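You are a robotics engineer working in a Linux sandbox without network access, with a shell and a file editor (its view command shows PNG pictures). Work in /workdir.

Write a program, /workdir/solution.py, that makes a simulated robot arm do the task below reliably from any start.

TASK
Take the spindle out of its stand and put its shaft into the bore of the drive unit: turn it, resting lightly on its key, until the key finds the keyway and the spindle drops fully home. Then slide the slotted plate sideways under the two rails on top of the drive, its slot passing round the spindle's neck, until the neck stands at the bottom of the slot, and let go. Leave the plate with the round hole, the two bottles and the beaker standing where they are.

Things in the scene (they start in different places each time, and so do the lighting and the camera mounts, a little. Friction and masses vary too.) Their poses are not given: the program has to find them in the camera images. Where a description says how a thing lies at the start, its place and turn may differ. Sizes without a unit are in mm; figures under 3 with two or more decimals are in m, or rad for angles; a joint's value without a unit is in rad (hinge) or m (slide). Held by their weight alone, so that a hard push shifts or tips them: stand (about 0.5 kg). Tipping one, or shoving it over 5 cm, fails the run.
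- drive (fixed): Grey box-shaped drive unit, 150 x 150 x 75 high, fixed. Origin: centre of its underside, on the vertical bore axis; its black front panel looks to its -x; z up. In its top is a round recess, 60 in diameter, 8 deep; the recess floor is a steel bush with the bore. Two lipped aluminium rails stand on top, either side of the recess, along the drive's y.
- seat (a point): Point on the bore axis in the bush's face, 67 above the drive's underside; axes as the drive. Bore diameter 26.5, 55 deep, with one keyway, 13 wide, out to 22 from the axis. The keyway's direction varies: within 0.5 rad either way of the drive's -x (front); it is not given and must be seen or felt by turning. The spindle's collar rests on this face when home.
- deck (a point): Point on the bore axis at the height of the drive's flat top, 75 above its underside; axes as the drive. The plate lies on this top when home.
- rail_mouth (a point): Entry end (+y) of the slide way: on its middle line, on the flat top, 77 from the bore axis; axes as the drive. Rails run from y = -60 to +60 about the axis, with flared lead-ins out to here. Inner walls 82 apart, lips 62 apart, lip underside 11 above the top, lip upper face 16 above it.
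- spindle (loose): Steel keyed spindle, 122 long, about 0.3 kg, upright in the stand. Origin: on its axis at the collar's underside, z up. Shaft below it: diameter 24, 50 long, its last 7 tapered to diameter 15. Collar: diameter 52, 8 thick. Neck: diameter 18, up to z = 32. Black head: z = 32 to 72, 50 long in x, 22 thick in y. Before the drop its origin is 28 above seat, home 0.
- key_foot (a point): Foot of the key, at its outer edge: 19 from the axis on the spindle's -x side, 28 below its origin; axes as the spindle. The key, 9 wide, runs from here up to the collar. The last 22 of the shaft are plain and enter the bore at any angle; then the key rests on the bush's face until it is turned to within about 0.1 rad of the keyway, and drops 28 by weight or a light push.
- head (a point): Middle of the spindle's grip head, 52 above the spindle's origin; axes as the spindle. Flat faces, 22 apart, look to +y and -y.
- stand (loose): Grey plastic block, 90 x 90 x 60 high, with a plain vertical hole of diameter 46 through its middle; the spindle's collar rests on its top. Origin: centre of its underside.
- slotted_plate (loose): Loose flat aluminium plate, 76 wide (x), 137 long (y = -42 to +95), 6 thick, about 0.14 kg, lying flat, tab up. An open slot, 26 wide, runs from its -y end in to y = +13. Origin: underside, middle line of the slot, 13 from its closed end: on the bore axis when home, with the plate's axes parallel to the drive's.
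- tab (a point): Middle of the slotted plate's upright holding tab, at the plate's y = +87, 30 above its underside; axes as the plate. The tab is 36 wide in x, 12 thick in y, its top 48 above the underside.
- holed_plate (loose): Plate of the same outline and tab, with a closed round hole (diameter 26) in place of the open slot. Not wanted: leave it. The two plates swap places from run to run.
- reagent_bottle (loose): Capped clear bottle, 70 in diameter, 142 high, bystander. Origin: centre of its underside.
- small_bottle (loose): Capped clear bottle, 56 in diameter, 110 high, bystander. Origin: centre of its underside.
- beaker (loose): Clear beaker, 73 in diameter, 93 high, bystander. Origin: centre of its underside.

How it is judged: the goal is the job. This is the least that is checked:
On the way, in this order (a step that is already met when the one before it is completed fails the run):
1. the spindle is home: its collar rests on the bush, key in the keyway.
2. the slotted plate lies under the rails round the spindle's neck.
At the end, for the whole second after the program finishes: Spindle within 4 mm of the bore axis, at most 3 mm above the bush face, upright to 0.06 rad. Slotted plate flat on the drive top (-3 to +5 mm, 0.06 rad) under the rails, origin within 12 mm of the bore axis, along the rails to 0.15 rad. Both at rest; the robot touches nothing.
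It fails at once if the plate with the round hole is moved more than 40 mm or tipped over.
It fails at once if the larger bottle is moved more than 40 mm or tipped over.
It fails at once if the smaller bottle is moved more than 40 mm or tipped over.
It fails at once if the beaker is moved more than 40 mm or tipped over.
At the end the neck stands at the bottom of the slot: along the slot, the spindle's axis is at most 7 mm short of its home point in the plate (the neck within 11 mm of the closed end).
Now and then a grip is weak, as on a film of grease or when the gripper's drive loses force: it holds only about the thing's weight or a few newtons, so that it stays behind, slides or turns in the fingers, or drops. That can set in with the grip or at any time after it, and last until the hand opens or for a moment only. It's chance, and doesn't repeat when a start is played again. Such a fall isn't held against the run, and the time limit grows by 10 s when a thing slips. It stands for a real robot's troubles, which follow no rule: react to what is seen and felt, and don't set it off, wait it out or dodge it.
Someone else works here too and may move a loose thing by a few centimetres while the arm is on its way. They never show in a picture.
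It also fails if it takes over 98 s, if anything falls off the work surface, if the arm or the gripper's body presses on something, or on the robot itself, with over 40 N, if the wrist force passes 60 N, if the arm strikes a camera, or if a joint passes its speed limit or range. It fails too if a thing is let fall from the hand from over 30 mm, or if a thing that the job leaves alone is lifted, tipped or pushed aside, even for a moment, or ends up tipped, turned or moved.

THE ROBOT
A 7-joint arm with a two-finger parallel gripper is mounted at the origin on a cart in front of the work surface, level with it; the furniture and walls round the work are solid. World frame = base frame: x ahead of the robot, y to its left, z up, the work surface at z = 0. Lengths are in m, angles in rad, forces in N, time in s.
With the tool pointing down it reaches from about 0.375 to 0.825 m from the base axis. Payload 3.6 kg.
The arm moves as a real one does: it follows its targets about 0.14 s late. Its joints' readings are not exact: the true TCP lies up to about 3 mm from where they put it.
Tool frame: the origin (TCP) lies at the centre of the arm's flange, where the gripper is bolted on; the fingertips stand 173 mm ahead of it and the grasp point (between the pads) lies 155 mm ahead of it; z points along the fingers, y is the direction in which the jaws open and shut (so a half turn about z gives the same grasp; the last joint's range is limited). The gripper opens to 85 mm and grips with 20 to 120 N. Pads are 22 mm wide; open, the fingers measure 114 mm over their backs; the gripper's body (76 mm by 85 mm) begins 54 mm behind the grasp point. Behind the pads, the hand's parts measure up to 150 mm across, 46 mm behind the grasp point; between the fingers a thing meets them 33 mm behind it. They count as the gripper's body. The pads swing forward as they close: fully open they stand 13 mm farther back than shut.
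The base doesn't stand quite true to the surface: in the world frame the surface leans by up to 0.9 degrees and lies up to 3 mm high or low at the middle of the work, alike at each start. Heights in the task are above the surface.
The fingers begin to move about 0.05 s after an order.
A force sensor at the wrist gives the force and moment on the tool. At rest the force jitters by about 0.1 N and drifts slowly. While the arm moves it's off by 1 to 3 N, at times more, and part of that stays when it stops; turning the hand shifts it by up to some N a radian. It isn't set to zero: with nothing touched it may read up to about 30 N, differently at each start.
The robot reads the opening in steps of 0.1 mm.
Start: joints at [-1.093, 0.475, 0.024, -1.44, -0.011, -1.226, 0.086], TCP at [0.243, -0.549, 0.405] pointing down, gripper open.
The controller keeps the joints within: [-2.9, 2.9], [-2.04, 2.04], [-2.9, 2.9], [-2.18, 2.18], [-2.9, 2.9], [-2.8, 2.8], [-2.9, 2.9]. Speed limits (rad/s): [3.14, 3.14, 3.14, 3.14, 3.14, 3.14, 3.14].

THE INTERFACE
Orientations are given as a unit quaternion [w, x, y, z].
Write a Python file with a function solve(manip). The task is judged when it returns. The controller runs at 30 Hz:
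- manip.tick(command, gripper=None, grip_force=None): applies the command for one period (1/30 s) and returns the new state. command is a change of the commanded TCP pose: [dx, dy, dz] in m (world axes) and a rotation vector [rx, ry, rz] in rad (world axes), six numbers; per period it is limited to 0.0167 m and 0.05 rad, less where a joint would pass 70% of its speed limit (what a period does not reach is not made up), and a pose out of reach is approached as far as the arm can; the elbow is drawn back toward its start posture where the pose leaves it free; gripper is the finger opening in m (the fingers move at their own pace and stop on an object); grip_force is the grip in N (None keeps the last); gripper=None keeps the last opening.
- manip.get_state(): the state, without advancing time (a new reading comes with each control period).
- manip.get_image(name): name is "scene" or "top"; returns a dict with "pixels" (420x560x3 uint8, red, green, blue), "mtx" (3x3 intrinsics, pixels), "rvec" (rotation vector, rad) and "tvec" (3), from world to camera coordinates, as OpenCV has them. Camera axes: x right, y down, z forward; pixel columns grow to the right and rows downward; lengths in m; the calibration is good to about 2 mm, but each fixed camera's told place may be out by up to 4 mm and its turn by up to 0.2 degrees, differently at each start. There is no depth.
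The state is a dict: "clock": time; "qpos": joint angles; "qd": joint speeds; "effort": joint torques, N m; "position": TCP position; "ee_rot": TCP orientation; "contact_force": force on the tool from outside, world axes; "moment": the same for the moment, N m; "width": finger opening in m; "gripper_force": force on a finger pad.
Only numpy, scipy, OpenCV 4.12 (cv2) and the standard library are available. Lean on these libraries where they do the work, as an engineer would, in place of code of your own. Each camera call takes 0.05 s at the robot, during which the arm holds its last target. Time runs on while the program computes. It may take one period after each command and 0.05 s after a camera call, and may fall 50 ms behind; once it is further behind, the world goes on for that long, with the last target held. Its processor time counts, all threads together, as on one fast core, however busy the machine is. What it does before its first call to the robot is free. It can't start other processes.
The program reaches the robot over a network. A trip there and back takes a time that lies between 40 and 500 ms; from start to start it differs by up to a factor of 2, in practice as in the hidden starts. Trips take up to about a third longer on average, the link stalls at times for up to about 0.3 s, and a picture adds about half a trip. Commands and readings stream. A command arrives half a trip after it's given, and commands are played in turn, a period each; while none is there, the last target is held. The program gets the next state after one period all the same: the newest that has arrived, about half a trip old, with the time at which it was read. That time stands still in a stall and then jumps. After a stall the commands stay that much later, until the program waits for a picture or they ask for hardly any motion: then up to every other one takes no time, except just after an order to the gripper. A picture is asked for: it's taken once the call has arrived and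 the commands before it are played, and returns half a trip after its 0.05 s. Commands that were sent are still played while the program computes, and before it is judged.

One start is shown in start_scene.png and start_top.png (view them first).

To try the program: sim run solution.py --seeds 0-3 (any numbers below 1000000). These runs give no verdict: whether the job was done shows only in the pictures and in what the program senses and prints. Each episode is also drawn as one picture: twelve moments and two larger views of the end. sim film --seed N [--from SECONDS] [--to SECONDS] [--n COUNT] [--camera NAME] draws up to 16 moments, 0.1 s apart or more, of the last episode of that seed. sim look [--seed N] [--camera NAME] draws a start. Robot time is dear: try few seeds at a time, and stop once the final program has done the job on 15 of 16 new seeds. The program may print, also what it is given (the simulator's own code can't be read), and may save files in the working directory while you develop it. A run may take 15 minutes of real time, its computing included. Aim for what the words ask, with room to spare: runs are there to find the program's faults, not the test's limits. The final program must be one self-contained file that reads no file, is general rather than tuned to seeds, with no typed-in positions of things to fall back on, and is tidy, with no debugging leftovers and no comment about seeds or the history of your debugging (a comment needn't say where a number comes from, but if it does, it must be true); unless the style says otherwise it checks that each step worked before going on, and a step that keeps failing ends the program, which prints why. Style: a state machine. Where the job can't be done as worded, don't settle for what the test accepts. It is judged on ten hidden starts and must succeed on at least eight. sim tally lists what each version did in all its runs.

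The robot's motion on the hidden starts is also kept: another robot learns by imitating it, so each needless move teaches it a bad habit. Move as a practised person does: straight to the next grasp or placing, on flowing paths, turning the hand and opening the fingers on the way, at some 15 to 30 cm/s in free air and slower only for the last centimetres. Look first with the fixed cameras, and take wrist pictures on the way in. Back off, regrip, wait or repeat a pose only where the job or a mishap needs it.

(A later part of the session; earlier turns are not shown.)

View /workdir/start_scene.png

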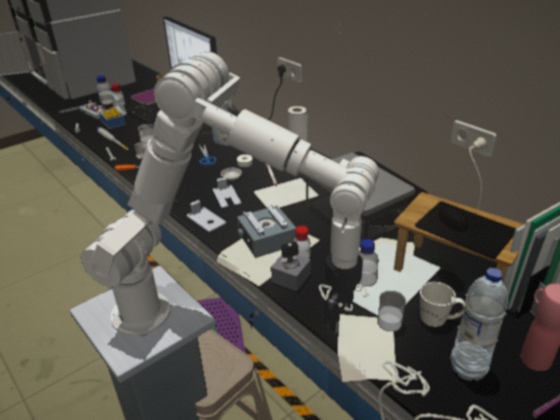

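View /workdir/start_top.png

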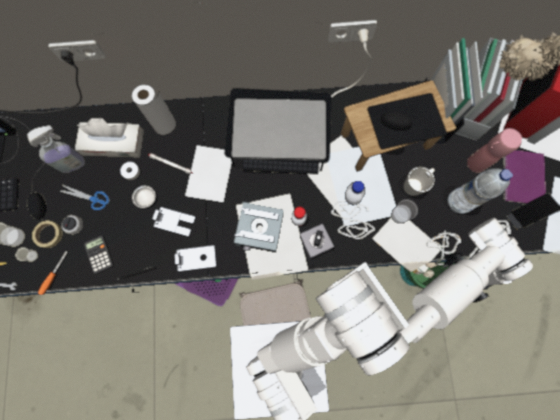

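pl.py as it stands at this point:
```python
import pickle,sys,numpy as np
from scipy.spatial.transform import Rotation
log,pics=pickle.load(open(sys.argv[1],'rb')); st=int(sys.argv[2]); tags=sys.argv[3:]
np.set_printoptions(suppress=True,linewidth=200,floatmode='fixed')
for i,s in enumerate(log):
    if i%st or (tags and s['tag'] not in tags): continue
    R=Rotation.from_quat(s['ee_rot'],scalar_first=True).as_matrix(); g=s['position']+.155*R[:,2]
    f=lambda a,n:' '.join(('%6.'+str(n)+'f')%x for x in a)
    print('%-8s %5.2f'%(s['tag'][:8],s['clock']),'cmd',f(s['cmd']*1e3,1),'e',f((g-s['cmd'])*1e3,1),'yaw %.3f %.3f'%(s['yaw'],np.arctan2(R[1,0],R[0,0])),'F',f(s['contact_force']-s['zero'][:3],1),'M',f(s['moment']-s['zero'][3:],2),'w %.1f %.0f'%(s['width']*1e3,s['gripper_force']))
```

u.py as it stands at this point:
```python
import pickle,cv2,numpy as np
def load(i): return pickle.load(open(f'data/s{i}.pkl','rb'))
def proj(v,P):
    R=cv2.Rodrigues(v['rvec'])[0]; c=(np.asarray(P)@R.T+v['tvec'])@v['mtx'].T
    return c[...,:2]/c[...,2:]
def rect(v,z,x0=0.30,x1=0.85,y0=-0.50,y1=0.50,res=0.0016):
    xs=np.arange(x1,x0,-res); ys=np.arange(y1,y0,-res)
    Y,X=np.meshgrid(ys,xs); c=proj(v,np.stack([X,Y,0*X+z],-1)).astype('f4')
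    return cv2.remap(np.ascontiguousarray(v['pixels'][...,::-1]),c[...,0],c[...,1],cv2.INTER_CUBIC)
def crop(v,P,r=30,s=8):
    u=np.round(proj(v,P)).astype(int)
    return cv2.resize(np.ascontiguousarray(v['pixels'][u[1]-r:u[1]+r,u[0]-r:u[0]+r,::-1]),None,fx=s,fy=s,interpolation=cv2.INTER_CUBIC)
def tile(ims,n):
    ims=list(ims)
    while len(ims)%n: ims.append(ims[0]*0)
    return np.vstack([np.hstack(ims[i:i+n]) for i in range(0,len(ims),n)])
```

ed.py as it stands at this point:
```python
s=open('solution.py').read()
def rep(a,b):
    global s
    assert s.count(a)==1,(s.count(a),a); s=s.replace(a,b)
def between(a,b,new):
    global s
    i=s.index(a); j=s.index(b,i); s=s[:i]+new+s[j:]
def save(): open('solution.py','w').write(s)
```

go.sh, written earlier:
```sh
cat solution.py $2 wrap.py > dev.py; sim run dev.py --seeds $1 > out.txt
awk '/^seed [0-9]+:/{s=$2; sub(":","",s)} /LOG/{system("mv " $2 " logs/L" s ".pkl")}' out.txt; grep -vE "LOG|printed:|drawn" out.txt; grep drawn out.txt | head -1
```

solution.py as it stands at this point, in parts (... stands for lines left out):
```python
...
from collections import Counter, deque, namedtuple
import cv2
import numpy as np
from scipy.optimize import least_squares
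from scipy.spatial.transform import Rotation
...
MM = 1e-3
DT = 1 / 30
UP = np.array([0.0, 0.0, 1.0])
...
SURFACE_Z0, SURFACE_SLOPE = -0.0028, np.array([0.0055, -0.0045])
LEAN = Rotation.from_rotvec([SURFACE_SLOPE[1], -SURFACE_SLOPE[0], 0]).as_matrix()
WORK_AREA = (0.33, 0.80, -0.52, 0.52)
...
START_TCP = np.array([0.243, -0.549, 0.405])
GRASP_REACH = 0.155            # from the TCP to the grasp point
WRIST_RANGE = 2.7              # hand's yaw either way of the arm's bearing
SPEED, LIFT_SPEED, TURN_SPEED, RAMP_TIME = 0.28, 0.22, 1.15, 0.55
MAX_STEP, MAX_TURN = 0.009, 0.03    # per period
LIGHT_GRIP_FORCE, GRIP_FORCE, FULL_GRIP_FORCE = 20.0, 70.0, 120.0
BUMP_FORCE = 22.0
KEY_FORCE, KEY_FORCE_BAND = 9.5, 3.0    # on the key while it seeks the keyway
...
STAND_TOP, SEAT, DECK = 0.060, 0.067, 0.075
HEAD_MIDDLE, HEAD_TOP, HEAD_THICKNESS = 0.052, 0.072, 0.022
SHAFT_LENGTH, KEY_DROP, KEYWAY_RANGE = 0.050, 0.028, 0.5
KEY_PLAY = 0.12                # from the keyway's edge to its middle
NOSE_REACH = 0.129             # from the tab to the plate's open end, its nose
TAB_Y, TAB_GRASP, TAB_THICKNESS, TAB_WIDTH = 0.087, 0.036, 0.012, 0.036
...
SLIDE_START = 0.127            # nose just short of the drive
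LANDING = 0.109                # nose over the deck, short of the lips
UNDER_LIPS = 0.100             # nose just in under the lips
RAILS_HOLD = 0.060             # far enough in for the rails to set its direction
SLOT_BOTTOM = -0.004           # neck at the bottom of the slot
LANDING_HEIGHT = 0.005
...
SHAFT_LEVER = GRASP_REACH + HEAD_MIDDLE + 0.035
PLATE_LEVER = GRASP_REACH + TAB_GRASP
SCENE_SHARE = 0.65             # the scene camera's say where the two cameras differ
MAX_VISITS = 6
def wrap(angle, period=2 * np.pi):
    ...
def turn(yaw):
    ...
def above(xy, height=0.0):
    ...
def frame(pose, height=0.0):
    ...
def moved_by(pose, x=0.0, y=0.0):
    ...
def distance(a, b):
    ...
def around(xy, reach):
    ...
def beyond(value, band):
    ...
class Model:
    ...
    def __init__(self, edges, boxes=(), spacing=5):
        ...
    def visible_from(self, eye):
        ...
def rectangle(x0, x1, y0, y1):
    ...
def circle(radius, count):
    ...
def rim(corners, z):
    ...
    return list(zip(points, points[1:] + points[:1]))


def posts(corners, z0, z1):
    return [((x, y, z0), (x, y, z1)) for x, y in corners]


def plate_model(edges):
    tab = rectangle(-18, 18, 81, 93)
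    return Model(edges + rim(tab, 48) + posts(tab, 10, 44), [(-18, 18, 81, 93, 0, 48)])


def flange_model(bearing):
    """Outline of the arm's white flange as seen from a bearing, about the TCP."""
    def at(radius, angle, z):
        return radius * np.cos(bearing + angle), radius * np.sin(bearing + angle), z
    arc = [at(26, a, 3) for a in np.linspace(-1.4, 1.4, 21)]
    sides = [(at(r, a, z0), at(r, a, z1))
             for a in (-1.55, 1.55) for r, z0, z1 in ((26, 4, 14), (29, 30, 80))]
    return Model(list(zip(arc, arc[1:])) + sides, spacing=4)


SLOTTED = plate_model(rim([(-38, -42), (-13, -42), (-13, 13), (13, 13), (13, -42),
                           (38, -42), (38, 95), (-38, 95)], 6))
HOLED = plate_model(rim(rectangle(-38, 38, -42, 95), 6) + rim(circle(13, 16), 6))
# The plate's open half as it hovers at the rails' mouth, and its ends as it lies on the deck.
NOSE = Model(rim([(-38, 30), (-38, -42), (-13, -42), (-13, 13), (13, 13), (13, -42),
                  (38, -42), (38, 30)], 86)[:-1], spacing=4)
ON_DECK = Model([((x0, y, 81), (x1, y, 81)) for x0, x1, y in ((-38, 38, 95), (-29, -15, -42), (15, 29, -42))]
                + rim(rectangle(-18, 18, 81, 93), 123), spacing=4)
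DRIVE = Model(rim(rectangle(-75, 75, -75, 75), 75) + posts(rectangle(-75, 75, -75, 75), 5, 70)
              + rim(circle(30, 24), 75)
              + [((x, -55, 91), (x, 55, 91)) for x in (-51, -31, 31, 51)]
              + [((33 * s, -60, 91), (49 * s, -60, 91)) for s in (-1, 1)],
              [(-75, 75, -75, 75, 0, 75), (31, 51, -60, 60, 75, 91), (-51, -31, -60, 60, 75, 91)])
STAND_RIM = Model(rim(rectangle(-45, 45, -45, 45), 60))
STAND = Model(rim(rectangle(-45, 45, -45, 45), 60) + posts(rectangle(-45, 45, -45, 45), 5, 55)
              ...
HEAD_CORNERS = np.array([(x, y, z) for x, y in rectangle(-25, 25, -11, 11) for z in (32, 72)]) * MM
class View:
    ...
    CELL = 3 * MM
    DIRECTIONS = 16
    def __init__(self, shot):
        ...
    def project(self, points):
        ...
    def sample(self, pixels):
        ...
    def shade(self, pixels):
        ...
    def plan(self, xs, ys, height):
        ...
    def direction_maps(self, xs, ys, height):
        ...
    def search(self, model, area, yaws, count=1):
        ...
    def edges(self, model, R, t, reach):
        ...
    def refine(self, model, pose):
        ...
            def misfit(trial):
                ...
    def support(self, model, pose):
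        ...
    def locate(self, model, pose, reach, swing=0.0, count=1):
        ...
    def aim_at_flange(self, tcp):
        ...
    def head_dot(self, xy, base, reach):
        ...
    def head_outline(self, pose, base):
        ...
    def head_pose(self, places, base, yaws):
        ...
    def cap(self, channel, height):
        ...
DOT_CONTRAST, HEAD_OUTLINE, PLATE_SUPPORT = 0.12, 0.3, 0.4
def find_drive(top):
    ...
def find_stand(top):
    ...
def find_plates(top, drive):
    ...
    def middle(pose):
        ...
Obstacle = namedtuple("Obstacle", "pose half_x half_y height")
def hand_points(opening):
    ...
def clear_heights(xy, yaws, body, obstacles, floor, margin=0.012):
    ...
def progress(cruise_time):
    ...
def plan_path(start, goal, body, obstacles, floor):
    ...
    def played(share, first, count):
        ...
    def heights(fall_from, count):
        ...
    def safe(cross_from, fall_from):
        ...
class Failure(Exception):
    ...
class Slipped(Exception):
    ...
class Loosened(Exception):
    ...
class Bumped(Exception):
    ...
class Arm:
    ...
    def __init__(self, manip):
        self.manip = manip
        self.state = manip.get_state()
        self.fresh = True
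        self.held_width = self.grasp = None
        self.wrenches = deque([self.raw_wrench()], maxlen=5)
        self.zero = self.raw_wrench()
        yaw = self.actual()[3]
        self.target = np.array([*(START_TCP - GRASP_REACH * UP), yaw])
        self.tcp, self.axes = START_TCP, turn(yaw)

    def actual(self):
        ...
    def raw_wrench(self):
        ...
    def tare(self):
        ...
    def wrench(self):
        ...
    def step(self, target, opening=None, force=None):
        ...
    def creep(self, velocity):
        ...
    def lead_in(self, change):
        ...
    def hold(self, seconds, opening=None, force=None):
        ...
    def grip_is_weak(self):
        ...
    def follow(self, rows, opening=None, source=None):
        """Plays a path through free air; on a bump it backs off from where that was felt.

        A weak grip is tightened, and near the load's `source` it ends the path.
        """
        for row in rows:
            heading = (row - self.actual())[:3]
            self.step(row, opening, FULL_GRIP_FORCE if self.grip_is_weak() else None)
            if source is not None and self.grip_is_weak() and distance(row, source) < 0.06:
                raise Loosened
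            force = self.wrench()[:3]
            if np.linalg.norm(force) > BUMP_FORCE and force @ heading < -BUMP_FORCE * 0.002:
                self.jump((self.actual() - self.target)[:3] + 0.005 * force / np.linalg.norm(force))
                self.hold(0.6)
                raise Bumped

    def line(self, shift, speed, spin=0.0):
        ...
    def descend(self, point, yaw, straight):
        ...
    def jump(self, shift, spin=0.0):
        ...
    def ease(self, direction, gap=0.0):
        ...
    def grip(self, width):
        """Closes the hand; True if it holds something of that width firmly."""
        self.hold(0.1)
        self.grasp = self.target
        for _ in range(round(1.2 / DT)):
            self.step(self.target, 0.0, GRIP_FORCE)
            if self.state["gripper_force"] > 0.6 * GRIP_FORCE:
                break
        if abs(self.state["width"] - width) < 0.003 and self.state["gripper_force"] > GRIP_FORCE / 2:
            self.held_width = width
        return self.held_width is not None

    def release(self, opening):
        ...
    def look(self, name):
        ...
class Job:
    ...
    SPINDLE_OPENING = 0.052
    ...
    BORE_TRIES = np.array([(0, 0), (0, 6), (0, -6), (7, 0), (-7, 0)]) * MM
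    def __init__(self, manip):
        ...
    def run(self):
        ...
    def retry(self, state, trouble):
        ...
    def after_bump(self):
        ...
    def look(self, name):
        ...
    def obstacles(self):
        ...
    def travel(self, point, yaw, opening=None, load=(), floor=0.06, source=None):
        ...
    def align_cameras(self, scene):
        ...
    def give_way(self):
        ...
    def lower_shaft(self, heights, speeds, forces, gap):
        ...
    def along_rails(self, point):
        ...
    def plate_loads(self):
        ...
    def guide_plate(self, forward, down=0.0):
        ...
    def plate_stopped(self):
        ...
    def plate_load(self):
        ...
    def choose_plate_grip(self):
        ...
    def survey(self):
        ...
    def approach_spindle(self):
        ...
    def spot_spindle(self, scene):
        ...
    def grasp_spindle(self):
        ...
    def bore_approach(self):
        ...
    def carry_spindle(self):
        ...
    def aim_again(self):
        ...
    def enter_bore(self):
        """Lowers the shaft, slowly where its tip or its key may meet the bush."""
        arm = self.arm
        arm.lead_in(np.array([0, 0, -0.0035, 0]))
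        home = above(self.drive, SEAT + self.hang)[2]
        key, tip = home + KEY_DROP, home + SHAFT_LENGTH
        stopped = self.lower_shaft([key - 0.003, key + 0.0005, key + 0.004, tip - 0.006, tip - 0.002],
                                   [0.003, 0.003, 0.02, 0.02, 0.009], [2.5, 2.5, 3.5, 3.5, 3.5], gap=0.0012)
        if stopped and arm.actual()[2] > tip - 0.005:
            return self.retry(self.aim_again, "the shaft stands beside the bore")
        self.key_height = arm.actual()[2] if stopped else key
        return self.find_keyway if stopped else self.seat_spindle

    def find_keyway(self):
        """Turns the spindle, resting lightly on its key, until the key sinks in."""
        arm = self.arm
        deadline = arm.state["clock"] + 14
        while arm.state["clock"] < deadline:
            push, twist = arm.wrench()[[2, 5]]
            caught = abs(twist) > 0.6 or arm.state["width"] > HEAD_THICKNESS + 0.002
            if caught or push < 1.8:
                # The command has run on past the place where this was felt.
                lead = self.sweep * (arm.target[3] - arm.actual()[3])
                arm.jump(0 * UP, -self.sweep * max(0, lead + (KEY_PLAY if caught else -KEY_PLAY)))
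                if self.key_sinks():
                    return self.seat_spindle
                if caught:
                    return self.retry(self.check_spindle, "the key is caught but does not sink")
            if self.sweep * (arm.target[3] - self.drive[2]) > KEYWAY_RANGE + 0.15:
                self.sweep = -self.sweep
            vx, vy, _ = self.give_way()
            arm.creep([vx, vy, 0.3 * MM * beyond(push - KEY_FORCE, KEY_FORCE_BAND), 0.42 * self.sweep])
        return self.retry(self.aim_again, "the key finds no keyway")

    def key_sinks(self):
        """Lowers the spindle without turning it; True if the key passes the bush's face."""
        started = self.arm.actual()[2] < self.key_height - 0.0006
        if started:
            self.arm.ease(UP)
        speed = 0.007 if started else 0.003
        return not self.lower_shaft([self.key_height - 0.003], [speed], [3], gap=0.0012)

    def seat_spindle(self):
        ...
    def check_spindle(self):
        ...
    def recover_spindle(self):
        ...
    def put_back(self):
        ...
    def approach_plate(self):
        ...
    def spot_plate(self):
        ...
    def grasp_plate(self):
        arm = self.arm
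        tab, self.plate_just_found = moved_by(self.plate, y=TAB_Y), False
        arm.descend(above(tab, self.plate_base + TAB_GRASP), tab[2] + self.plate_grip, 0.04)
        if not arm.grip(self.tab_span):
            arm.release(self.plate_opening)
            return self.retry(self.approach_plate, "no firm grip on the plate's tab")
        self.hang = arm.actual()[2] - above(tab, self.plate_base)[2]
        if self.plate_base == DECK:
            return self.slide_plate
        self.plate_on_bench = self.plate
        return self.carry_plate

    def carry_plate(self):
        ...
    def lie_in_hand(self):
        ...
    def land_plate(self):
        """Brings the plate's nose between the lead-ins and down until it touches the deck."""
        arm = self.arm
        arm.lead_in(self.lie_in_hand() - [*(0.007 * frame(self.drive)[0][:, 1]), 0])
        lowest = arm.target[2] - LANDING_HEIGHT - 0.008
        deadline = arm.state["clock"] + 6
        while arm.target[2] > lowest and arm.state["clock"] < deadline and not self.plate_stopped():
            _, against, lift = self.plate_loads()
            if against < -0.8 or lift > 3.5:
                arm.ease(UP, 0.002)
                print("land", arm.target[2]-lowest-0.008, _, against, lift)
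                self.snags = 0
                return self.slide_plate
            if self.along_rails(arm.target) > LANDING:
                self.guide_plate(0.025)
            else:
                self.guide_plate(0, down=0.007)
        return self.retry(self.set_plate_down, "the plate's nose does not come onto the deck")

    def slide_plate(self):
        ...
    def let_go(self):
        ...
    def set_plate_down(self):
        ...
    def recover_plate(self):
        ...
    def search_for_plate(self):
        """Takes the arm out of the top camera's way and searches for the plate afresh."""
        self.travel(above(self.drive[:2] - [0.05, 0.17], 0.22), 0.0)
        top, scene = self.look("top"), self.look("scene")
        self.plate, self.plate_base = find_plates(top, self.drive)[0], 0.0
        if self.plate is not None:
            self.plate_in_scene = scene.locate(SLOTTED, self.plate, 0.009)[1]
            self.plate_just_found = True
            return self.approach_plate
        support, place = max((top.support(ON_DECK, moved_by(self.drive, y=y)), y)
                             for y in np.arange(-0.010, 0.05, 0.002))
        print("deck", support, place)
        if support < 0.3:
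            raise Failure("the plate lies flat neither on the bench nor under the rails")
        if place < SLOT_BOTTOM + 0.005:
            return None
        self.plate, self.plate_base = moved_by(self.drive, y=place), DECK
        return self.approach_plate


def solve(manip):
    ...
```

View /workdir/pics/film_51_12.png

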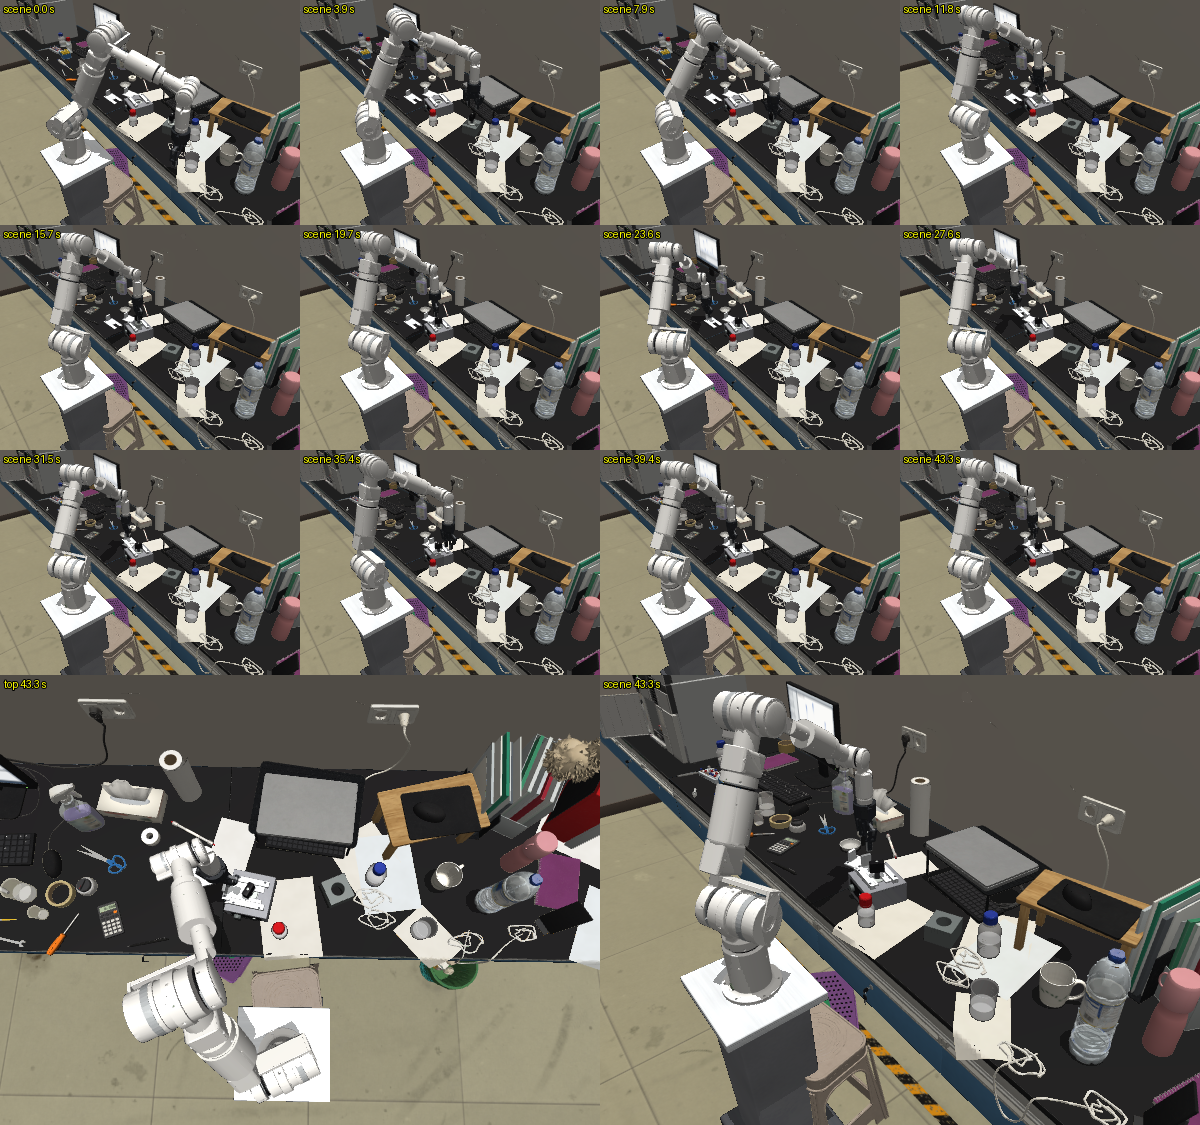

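```bash
cd /workdir && python pl.py logs/L12.pkl 1 carry_plate put_back | awk '$2>22.5 && $2<24' | awk '{printf "%s %s z%s w%s f%s | ",$1,$2,$6,$(NF-1),$NF}'; echo; echo; python pl.py logs/L11.pkl 1 carry_plate put_back | awk '$2>40.3 && $2<42' | awk '{printf "%s %s z%s w%s f%s | ",$1,$2,$6,$(NF-1),$NF}'; echo; cat > t14.py <<'EOF'
import pickle,numpy as np,cv2
from solution import *
from u import crop,tile
log,pics=pickle.load(open('logs/L12.pkl','rb'))
print([(p[0],p[3]) for p in pics])
P=[p for p in pics if p[3]=='search_for_plate']; j=P[0][4]
v=View(P[0][1]); d=v.locate(DRIVE,j['drive'],0.01)[1]; print(d,j['drive'])
for y in np.arange(-0.01,0.05,0.002): print('%.3f %.2f'%(y,v.support(ON_DECK,moved_by(d,y=y))),end=' | ')
cv2.imwrite('v.png',tile([crop(p[1],[*moved_by(d,y=.04)[:2],0.09],50,7) for p in P],2))
print([ (s['clock'],s['cmd']) for s in log if s['tag']=='recover_plate'][-1])
EOF
python t14.py
```

View /workdir/v.png

```text
carry_pl 22.51 z33.9 w10.9 f72 | carry_pl 22.55 z34.1 w10.9 f72 | carry_pl 22.58 z34.4 w10.9 f72 | carry_pl 22.62 z35.2 w10.9 f73 | carry_pl 22.66 z36.4 w10.9 f73 | carry_pl 22.68 z38.3 w10.9 f73 | carry_pl 22.73 z41.0 w10.9 f73 | carry_pl 22.76 z44.4 w10.9 f73 | carry_pl 22.79 z48.7 w10.9 f72 | carry_pl 22.82 z53.7 w10.9 f72 | carry_pl 22.86 z59.4 w11.5 f34 | put_back 22.88 z65.6 w11.7 f20 | put_back 22.93 z65.6 w11.7 f15 | put_back 22.95 z63.3 w11.7 f15 | put_back 22.99 z61.1 w11.7 f14 | put_back 23.02 z59.1 w11.7 f14 | put_back 23.06 z57.1 w11.6 f23 | put_back 23.08 z55.2 w11.6 f23 | put_back 23.12 z53.4 w11.6 f23 | put_back 23.15 z51.6 w11.6 f23 | put_back 23.17 z50.0 w11.6 f23 | put_back 23.22 z48.4 w11.6 f23 | put_back 23.25 z46.9 w11.6 f23 | put_back 23.28 z45.5 w11.6 f23 | put_back 23.32 z44.1 w11.6 f23 | put_back 23.33 z42.8 w11.6 f23 | put_back 23.39 z41.6 w11.6 f23 | put_back 23.43 z40.4 w11.6 f23 | put_back 23.46 z39.3 w11.6 f23 | put_back 23.48 z38.2 w11.6 f23 | put_back 23.52 z37.2 w11.6 f23 | put_back 23.54 z36.2 w11.6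 f23 | put_back 23.59 z35.2 w11.6 f23 | put_back 23.62 z34.3 w11.6 f23 | put_back 23.66 z33.5 w11.6 f23 | put_back 23.68 z33.5 w11.6 f23 | put_back 23.73 z33.5 w11.6 f23 | put_back 23.75 z33.5 w11.6 f23 | put_back 23.79 z33.5 w11.6 f23 | put_back 23.82 z33.5 w11.6 f23 | put_back 23.85 z33.5 w14.0 f0 | put_back 23.88 z33.5 w18.8 f0 | 

carry_pl 40.38 z35.4 w10.9 f73 | carry_pl 40.39 z35.4 w10.9 f73 | carry_pl 40.46 z35.5 w10.9 f73 | carry_pl 40.49 z35.9 w10.9 f73 | carry_pl 40.52 z36.6 w10.9 f74 | carry_pl 40.54 z37.8 w10.9 f74 | carry_pl 40.59 z39.7 w11.6 f31 | put_back 40.62 z42.4 w11.7 f17 | put_back 40.65 z42.4 w11.7 f15 | put_back 40.67 z41.2 w11.7 f15 | put_back 40.73 z40.1 w11.7 f14 | put_back 40.76 z39.0 w11.7 f14 | put_back 40.78 z38.0 w11.7 f14 | put_back 40.82 z37.1 w11.7 f14 | put_back 40.83 z36.2 w11.7 f14 | put_back 40.87 z35.3 w11.7 f14 | put_back 40.92 z35.3 w11.6 f22 | put_back 40.96 z35.3 w11.6 f22 | put_back 40.99 z35.3 w11.6 f22 | put_back 41.02 z35.3 w11.6 f22 | put_back 41.04 z35.3 w11.6 f22 | put_back 41.09 z35.3 w11.6 f22 | put_back 41.13 z35.3 w11.6 f22 | 
[('top', 'survey'), ('scene', 'survey'), ('scene', 'approach_spindle'), ('scene', 'approach_plate'), ('scene', 'approach_plate'), ('top', 'land_plate'), ('top', 'search_for_plate'), ('scene', 'search_for_plate'), ('top', 'end'), ('scene', 'end')]
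[ 0.53544396  0.12997298 -0.18405662] [ 0.53548688  0.12388736 -0.1927301 ]
-0.010 0.02 | -0.008 0.06 | -0.006 0.11 | -0.004 0.16 | -0.002 0.17 | 0.000 0.15 | 0.002 0.13 | 0.004 0.30 | 0.006 0.49 | 0.008 0.52 | 0.010 0.40 | 0.012 0.30 | 0.014 0.34 | 0.016 0.47 | 0.018 0.53 | 0.020 0.45 | 0.022 0.28 | 0.024 0.17 | 0.026 0.17 | 0.028 0.22 | 0.030 0.23 | 0.032 0.18 | 0.034 0.12 | 0.036 0.08 | 0.038 0.06 | 0.040 0.05 | 0.042 0.05 | 0.044 0.06 | 0.046 0.08 | 0.048 0.09 | (33.1667, array([0.55967748, 0.2434834 , 0.11278171]))
```

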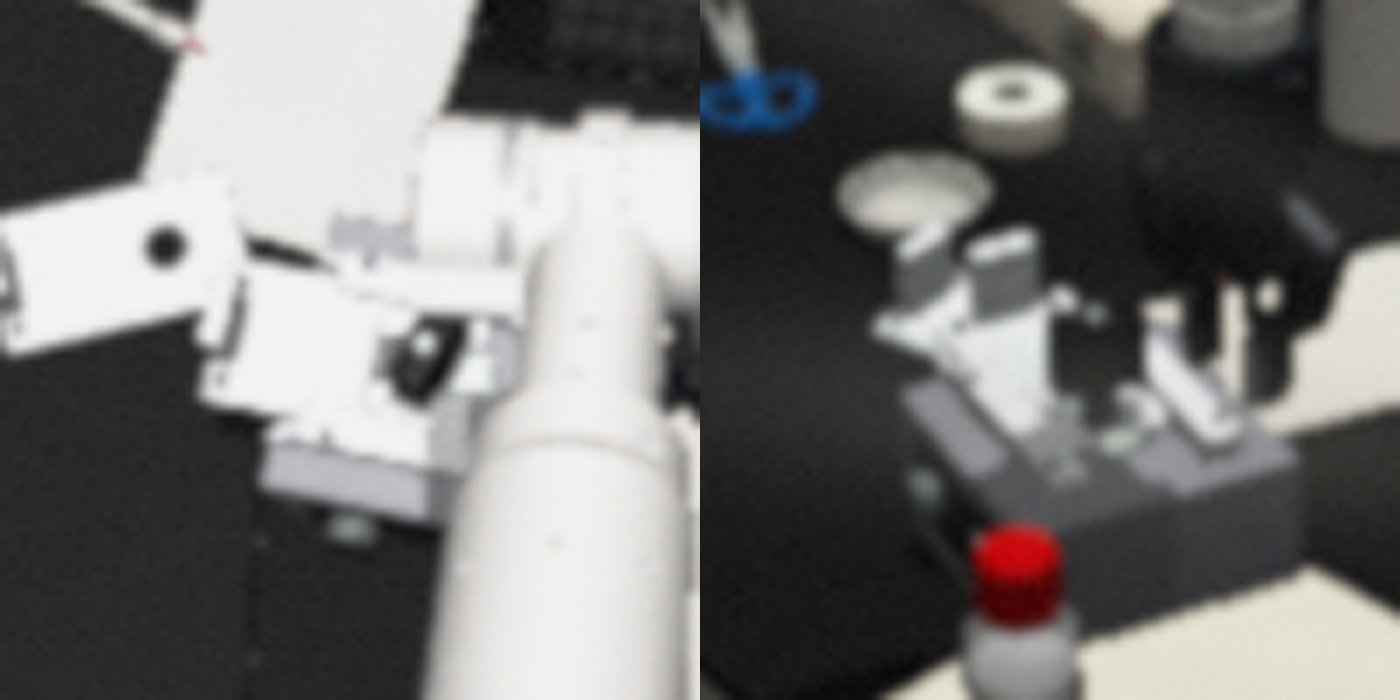

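```bash
cd /workdir && cat > t14.py <<'EOF'
import pickle,numpy as np,cv2
from solution import *
log,pics=pickle.load(open('logs/L12.pkl','rb'))
tab=rectangle(-18,18,81,93)
M=Model([((-38,95,81),(38,95,81))]+rim(tab,123)+posts(tab,85,119),[(-18,18,81,93,75,123)],spacing=4)
for tag in ('search_for_plate','end'):
  P=[p for p in pics if p[3]==tag]; j=[p for p in pics if p[3]=='search_for_plate'][0][4]
  for p,p0 in zip(P,pics[:2]):
    v=View(p[1]); d=View(p0[1]).locate(DRIVE,j['drive'],0.018)[1]
    print(tag,p[0],' '.join('%d:%.2f'%(y*1e3,v.support(M,moved_by(d,y=y))) for y in np.arange(-0.01,0.05,0.002)))
EOF
python t14.py
```

```text
search_for_plate top -10:0.01 -8:0.01 -6:0.02 -4:0.05 -2:0.11 0:0.14 2:0.10 4:0.07 6:0.17 8:0.28 10:0.30 11:0.25 14:0.17 16:0.18 18:0.28 19:0.35 22:0.32 24:0.20 26:0.10 27:0.08 30:0.10 32:0.11 33:0.11 36:0.08 38:0.06 40:0.04 42:0.04 44:0.05 46:0.07 48:0.08
search_for_plate scene -10:0.05 -8:0.05 -6:0.05 -4:0.07 -2:0.11 0:0.17 2:0.20 4:0.24 6:0.25 8:0.25 10:0.26 11:0.27 14:0.29 16:0.34 18:0.41 19:0.46 22:0.49 24:0.49 26:0.44 27:0.39 30:0.34 32:0.30 33:0.28 36:0.27 38:0.26 40:0.24 42:0.22 44:0.19 46:0.15 48:0.15
end top -10:0.09 -8:0.17 -6:0.29 -4:0.33 -2:0.26 0:0.14 2:0.08 4:0.09 6:0.15 8:0.18 10:0.15 11:0.11 14:0.07 16:0.08 18:0.08 19:0.09 22:0.08 24:0.07 26:0.06 27:0.08 30:0.09 32:0.10 33:0.07 36:0.06 38:0.06 40:0.08 42:0.08 44:0.08 46:0.07 48:0.07
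end scene -10:0.27 -8:0.36 -6:0.44 -4:0.50 -2:0.50 0:0.48 2:0.45 4:0.41 6:0.40 8:0.37 10:0.32 11:0.27 14:0.21 16:0.15 18:0.10 19:0.07 22:0.05 24:0.05 26:0.05 27:0.04 30:0.06 32:0.06 33:0.09 36:0.12 38:0.17 40:0.21 42:0.22 44:0.24 46:0.24 48:0.23
```

```bash
cd /workdir && python - <<'EOF'
from ed import *
between("ON_DECK = Model(","DRIVE = Model(","""ON_DECK = Model([((-38, 95, 81), (38, 95, 81))] + rim(TAB, 123) + posts(TAB, 85, 119),
                [(-18, 18, 81, 93, 75, 123)], spacing=4)
""")
rep("and its ends as it lies on the deck.","and its tab end on the deck.")
rep("""def plate_model(edges):
    tab = rectangle(-18, 18, 81, 93)
    return Model(edges + rim(tab, 48) + posts(tab, 10, 44),""","""TAB = rectangle(-18, 18, 81, 93)


def plate_model(edges):
    return Model(edges + rim(TAB, 48) + posts(TAB, 10, 44),""")
between("        support, place = max((top.support(ON_DECK","        if place < SLOT_BOTTOM + 0.005","""        poses = {y: moved_by(self.drive, y=y) for y in np.arange(-0.010, UNDER_LIPS, 0.002)}
        support, place = max((top.support(ON_DECK, pose) + scene.support(ON_DECK, pose), y)
                             for y, pose in poses.items())
        print("deck", support, place)
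        if support < 0.55:
            raise Failure("the plate lies flat neither on the bench nor under the rails")
""")
rep("self.travel(above(self.drive[:2] - [0.05, 0.17], 0.22), 0.0)","self.travel(above(self.drive[:2] - [0.05, 0.20], 0.22), 0.0, floor=DECK + 0.060)")
rep("""            return self.slide_plate
        self.plate_on_bench""","""            arm.jump(0.002 * UP)
            self.snags = 0
            return self.slide_plate
        self.plate_on_bench""")
rep("""            caught = abs(twist) > 0.6 or arm.state["width"] > HEAD_THICKNESS + 0.002
            if caught or push < 1.8:
""","""            arm.zero[5] += 0.06 * twist    # the reading drifts as the hand turns
            caught = abs(twist) > 0.5 or arm.state["width"] > HEAD_THICKNESS + 0.002
            if caught or push < (4 if self.key_has_dipped() else 1.5):
""")
rep("""    def key_sinks(self):""","""    def key_has_dipped(self):
        return self.arm.actual()[2] < self.key_height - 0.0006

    def key_sinks(self):""")
rep("""        started = self.arm.actual()[2] < self.key_height - 0.0006
        if started:
            self.arm.ease(UP)
        speed = 0.007 if started else 0.003
""","""        speed = 0.003
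        if self.key_has_dipped():
            self.arm.ease(UP)
            speed = 0.007
""")
between("        stopped = self.lower_shaft([key - 0.003","            return self.retry(self.aim_again, \"the shaft stands","""        # A spindle that may have slid in the fingers can touch at any height.
        brisk = 0.006 if arm.grip_was_weak else 0.02
        stopped = self.lower_shaft([key - 0.003, key + 0.0005, key + 0.004, tip - 0.006, tip - 0.002],
                                   [0.003, 0.003, brisk, brisk, 0.009], [2.5, 2.5, 3.5, 3.5, 3.5],
                                   gap=0.0012)
        if stopped and arm.actual()[2] > tip - 0.005:
""")
rep("""            self.step(row, opening, FULL_GRIP_FORCE if self.grip_is_weak() else None)
            if source is not None and self.grip_is_weak() and distance(row, source) < 0.06:
                raise Loosened
""","""            weak = self.grip_is_weak()
            self.grip_was_weak |= weak
            self.step(row, opening, FULL_GRIP_FORCE if weak else None)
            if weak and source is not None and distance(row, source) < 0.06:
                raise Loosened
""")
rep("""        self.grasp = self.target
""","""        self.grasp, self.grip_was_weak = self.target, False
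""")
rep("""        self.held_width = self.grasp = None
""","""        self.held_width = self.grasp = None
        self.grip_was_weak = False
""")
save()
EOF
cat > x4.py <<'EOF'

# injection C: the plate is let go half way in; the first aim at the bore is 9 mm off
_gp=Job.guide_plate
def gp(self,*a,**k):
    if self.visits['slide_plate']==1 and self.along_rails(self.arm.target)<0.025:
        self.arm.hold(0.3); raise Slipped
    return _gp(self,*a,**k)
Job.guide_plate=gp
Job.BORE_TRIES=np.array([(0,-9),(0,-3),(0,3)])*MM
EOF
bash go.sh 13 x4.py && bash go.sh 14,15,16
```

```text
seed 13: ran (44.43 s, 0.55 s of it while the program computed)
  peaks (forces smoothed over 0.04 s; joint_speed as a share of its limit): {'wrist_N': 28.31, 'joint_speed': 0.24}; upsets: ['slotted_plate was moved 32 mm at 19.3 s']
    8.3 s: the shaft stands beside the bore; going to aim_again
    plate scene 0.5574529329105974 [-0.0163 -0.0261  0.0083]
    22.8 s: the grip has gone weak; going to put_back
    plate scene 0.5476537274201538 [ 0.0011  0.0031 -0.0216]
    mouth 0.8189229421044673 0.002001131496657932 -0.007457491218784779 0.0010391151294346953 -0.0013995280195046571
    land 0.001606046809959412 0.01141893220132694 -1.0525637597895698 2.318420500489947
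    33.1 s: the thing has left the fingers; going to recover_plate
    deck 0.8647392172657127 0.024
    slide -0.005093026877325352
    Done: the spindle is home and the plate is locked round its neck.
    approach_spindle@0.8(3N) grasp_spindle@3.3(8N) carry_spindle@4.9(4N) enter_bore@7.2(11N) aim_again@8.3(33N) enter_bore@9.2(10N) find_keyway@12.0(13N) seat_spindle@15.9(19N) approach_plate@17.7(26N) grasp_plate@20.7(18N) carry_plate@22.6(10N) put_back@22.9(4N) approach_plate@23.7(3N) grasp_plate@25.0(3N) carry_plate@26.4(10N) land_plate@28.3(4N) slide_plate@30.9(8N) recover_plate@33.2(1N) search_for_plate@33.4(4N) approach_plate@36.1(5N) grasp_plate@37.8(4N) slide_plate@39.3(8N) let_go@41.6(8N)
1 run
seed 13 drawn, picture: /workdir/pics/film_52_13.png
seed 14: ran (29.76 s, 0.29 s of it while the program computed)
  peaks (forces smoothed over 0.04 s; joint_speed as a share of its limit): {'wrist_N': 14.41, 'joint_speed': 0.32}
    plate scene 0.47167247770487336 [-0.0008 -0.0044  0.0142]
    mouth 0.7558639712151677 0.0002616774131374435 -0.012428994919596648 -0.001341662931490524 -0.0010985678824580187
    land 0.001861796399206729 -0.16156828778536128 -1.1937237697909673 2.8159420417418914
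    slide -0.007438827042557258
    Done: the spindle is home and the plate is locked round its neck.
    approach_spindle@0.8(2N) grasp_spindle@3.1(15N) carry_spindle@4.7(7N) enter_bore@8.0(7N) find_keyway@10.6(18N) seat_spindle@12.5(11N) approach_plate@14.3(4N) grasp_plate@16.6(4N) carry_plate@18.1(4N) land_plate@20.1(5N) slide_plate@22.9(9N) let_go@26.9(8N)
seed 15: ran (31.52 s, 0.28 s of it while the program computed)
  peaks (forces smoothed over 0.04 s; joint_speed as a share of its limit): {'wrist_N': 14.45, 'joint_speed': 0.35}
    plate scene 0.5293229204764788 [-0.0007 -0.0015  0.024 ]
    mouth 0.7782400032095584 -0.0033303743544787407 0.007241580144933035 -0.0023962105157823792 0.00013458788009699623
    land 0.0018399618950446853 0.24016487146422114 -0.8426200429471741 1.6995726260343125
    slide -0.00525136061813565
    Done: the spindle is home and the plate is locked round its neck.
    approach_spindle@0.8(3N) grasp_spindle@3.5(20N) carry_spindle@5.2(8N) enter_bore@7.5(7N) find_keyway@10.6(18N) seat_spindle@13.0(12N) approach_plate@14.9(14N) grasp_plate@17.5(2N) carry_plate@19.0(4N) land_plate@21.9(3N) slide_plate@24.4(8N) let_go@28.6(10N)
seed 16: ran (29.72 s, 0.38 s of it while the program computed)
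  peaks (forces smoothed over 0.04 s; joint_speed as a share of its limit): {'wrist_N': 8.76, 'joint_speed': 0.4}; upsets: ['slotted_plate was moved 20 mm at 14.0 s']
    plate scene 0.5200886389592626 [ 0.0171 -0.0057 -0.0106]
    mouth 0.4193088388164403 -0.0027778349654019653 0.02309354268498233 0.00020123204096075516 -0.008981818018905277
    land 0.0015757380834511628 0.24618578196407023 -0.8576081318729668 1.585911671704544
    slide -0.00645330087246293
    Done: the spindle is home and the plate is locked round its neck.
    approach_spindle@0.8(4N) grasp_spindle@3.4(2N) carry_spindle@5.0(6N) enter_bore@7.0(4N) seat_spindle@10.5(11N) approach_plate@12.3(11N) grasp_plate@15.9(2N) carry_plate@17.3(6N) land_plate@20.2(3N) slide_plate@22.6(7N) let_go@27.0(10N)
3 run
seed 14 drawn, picture: /workdir/pics/film_55_14.png
```

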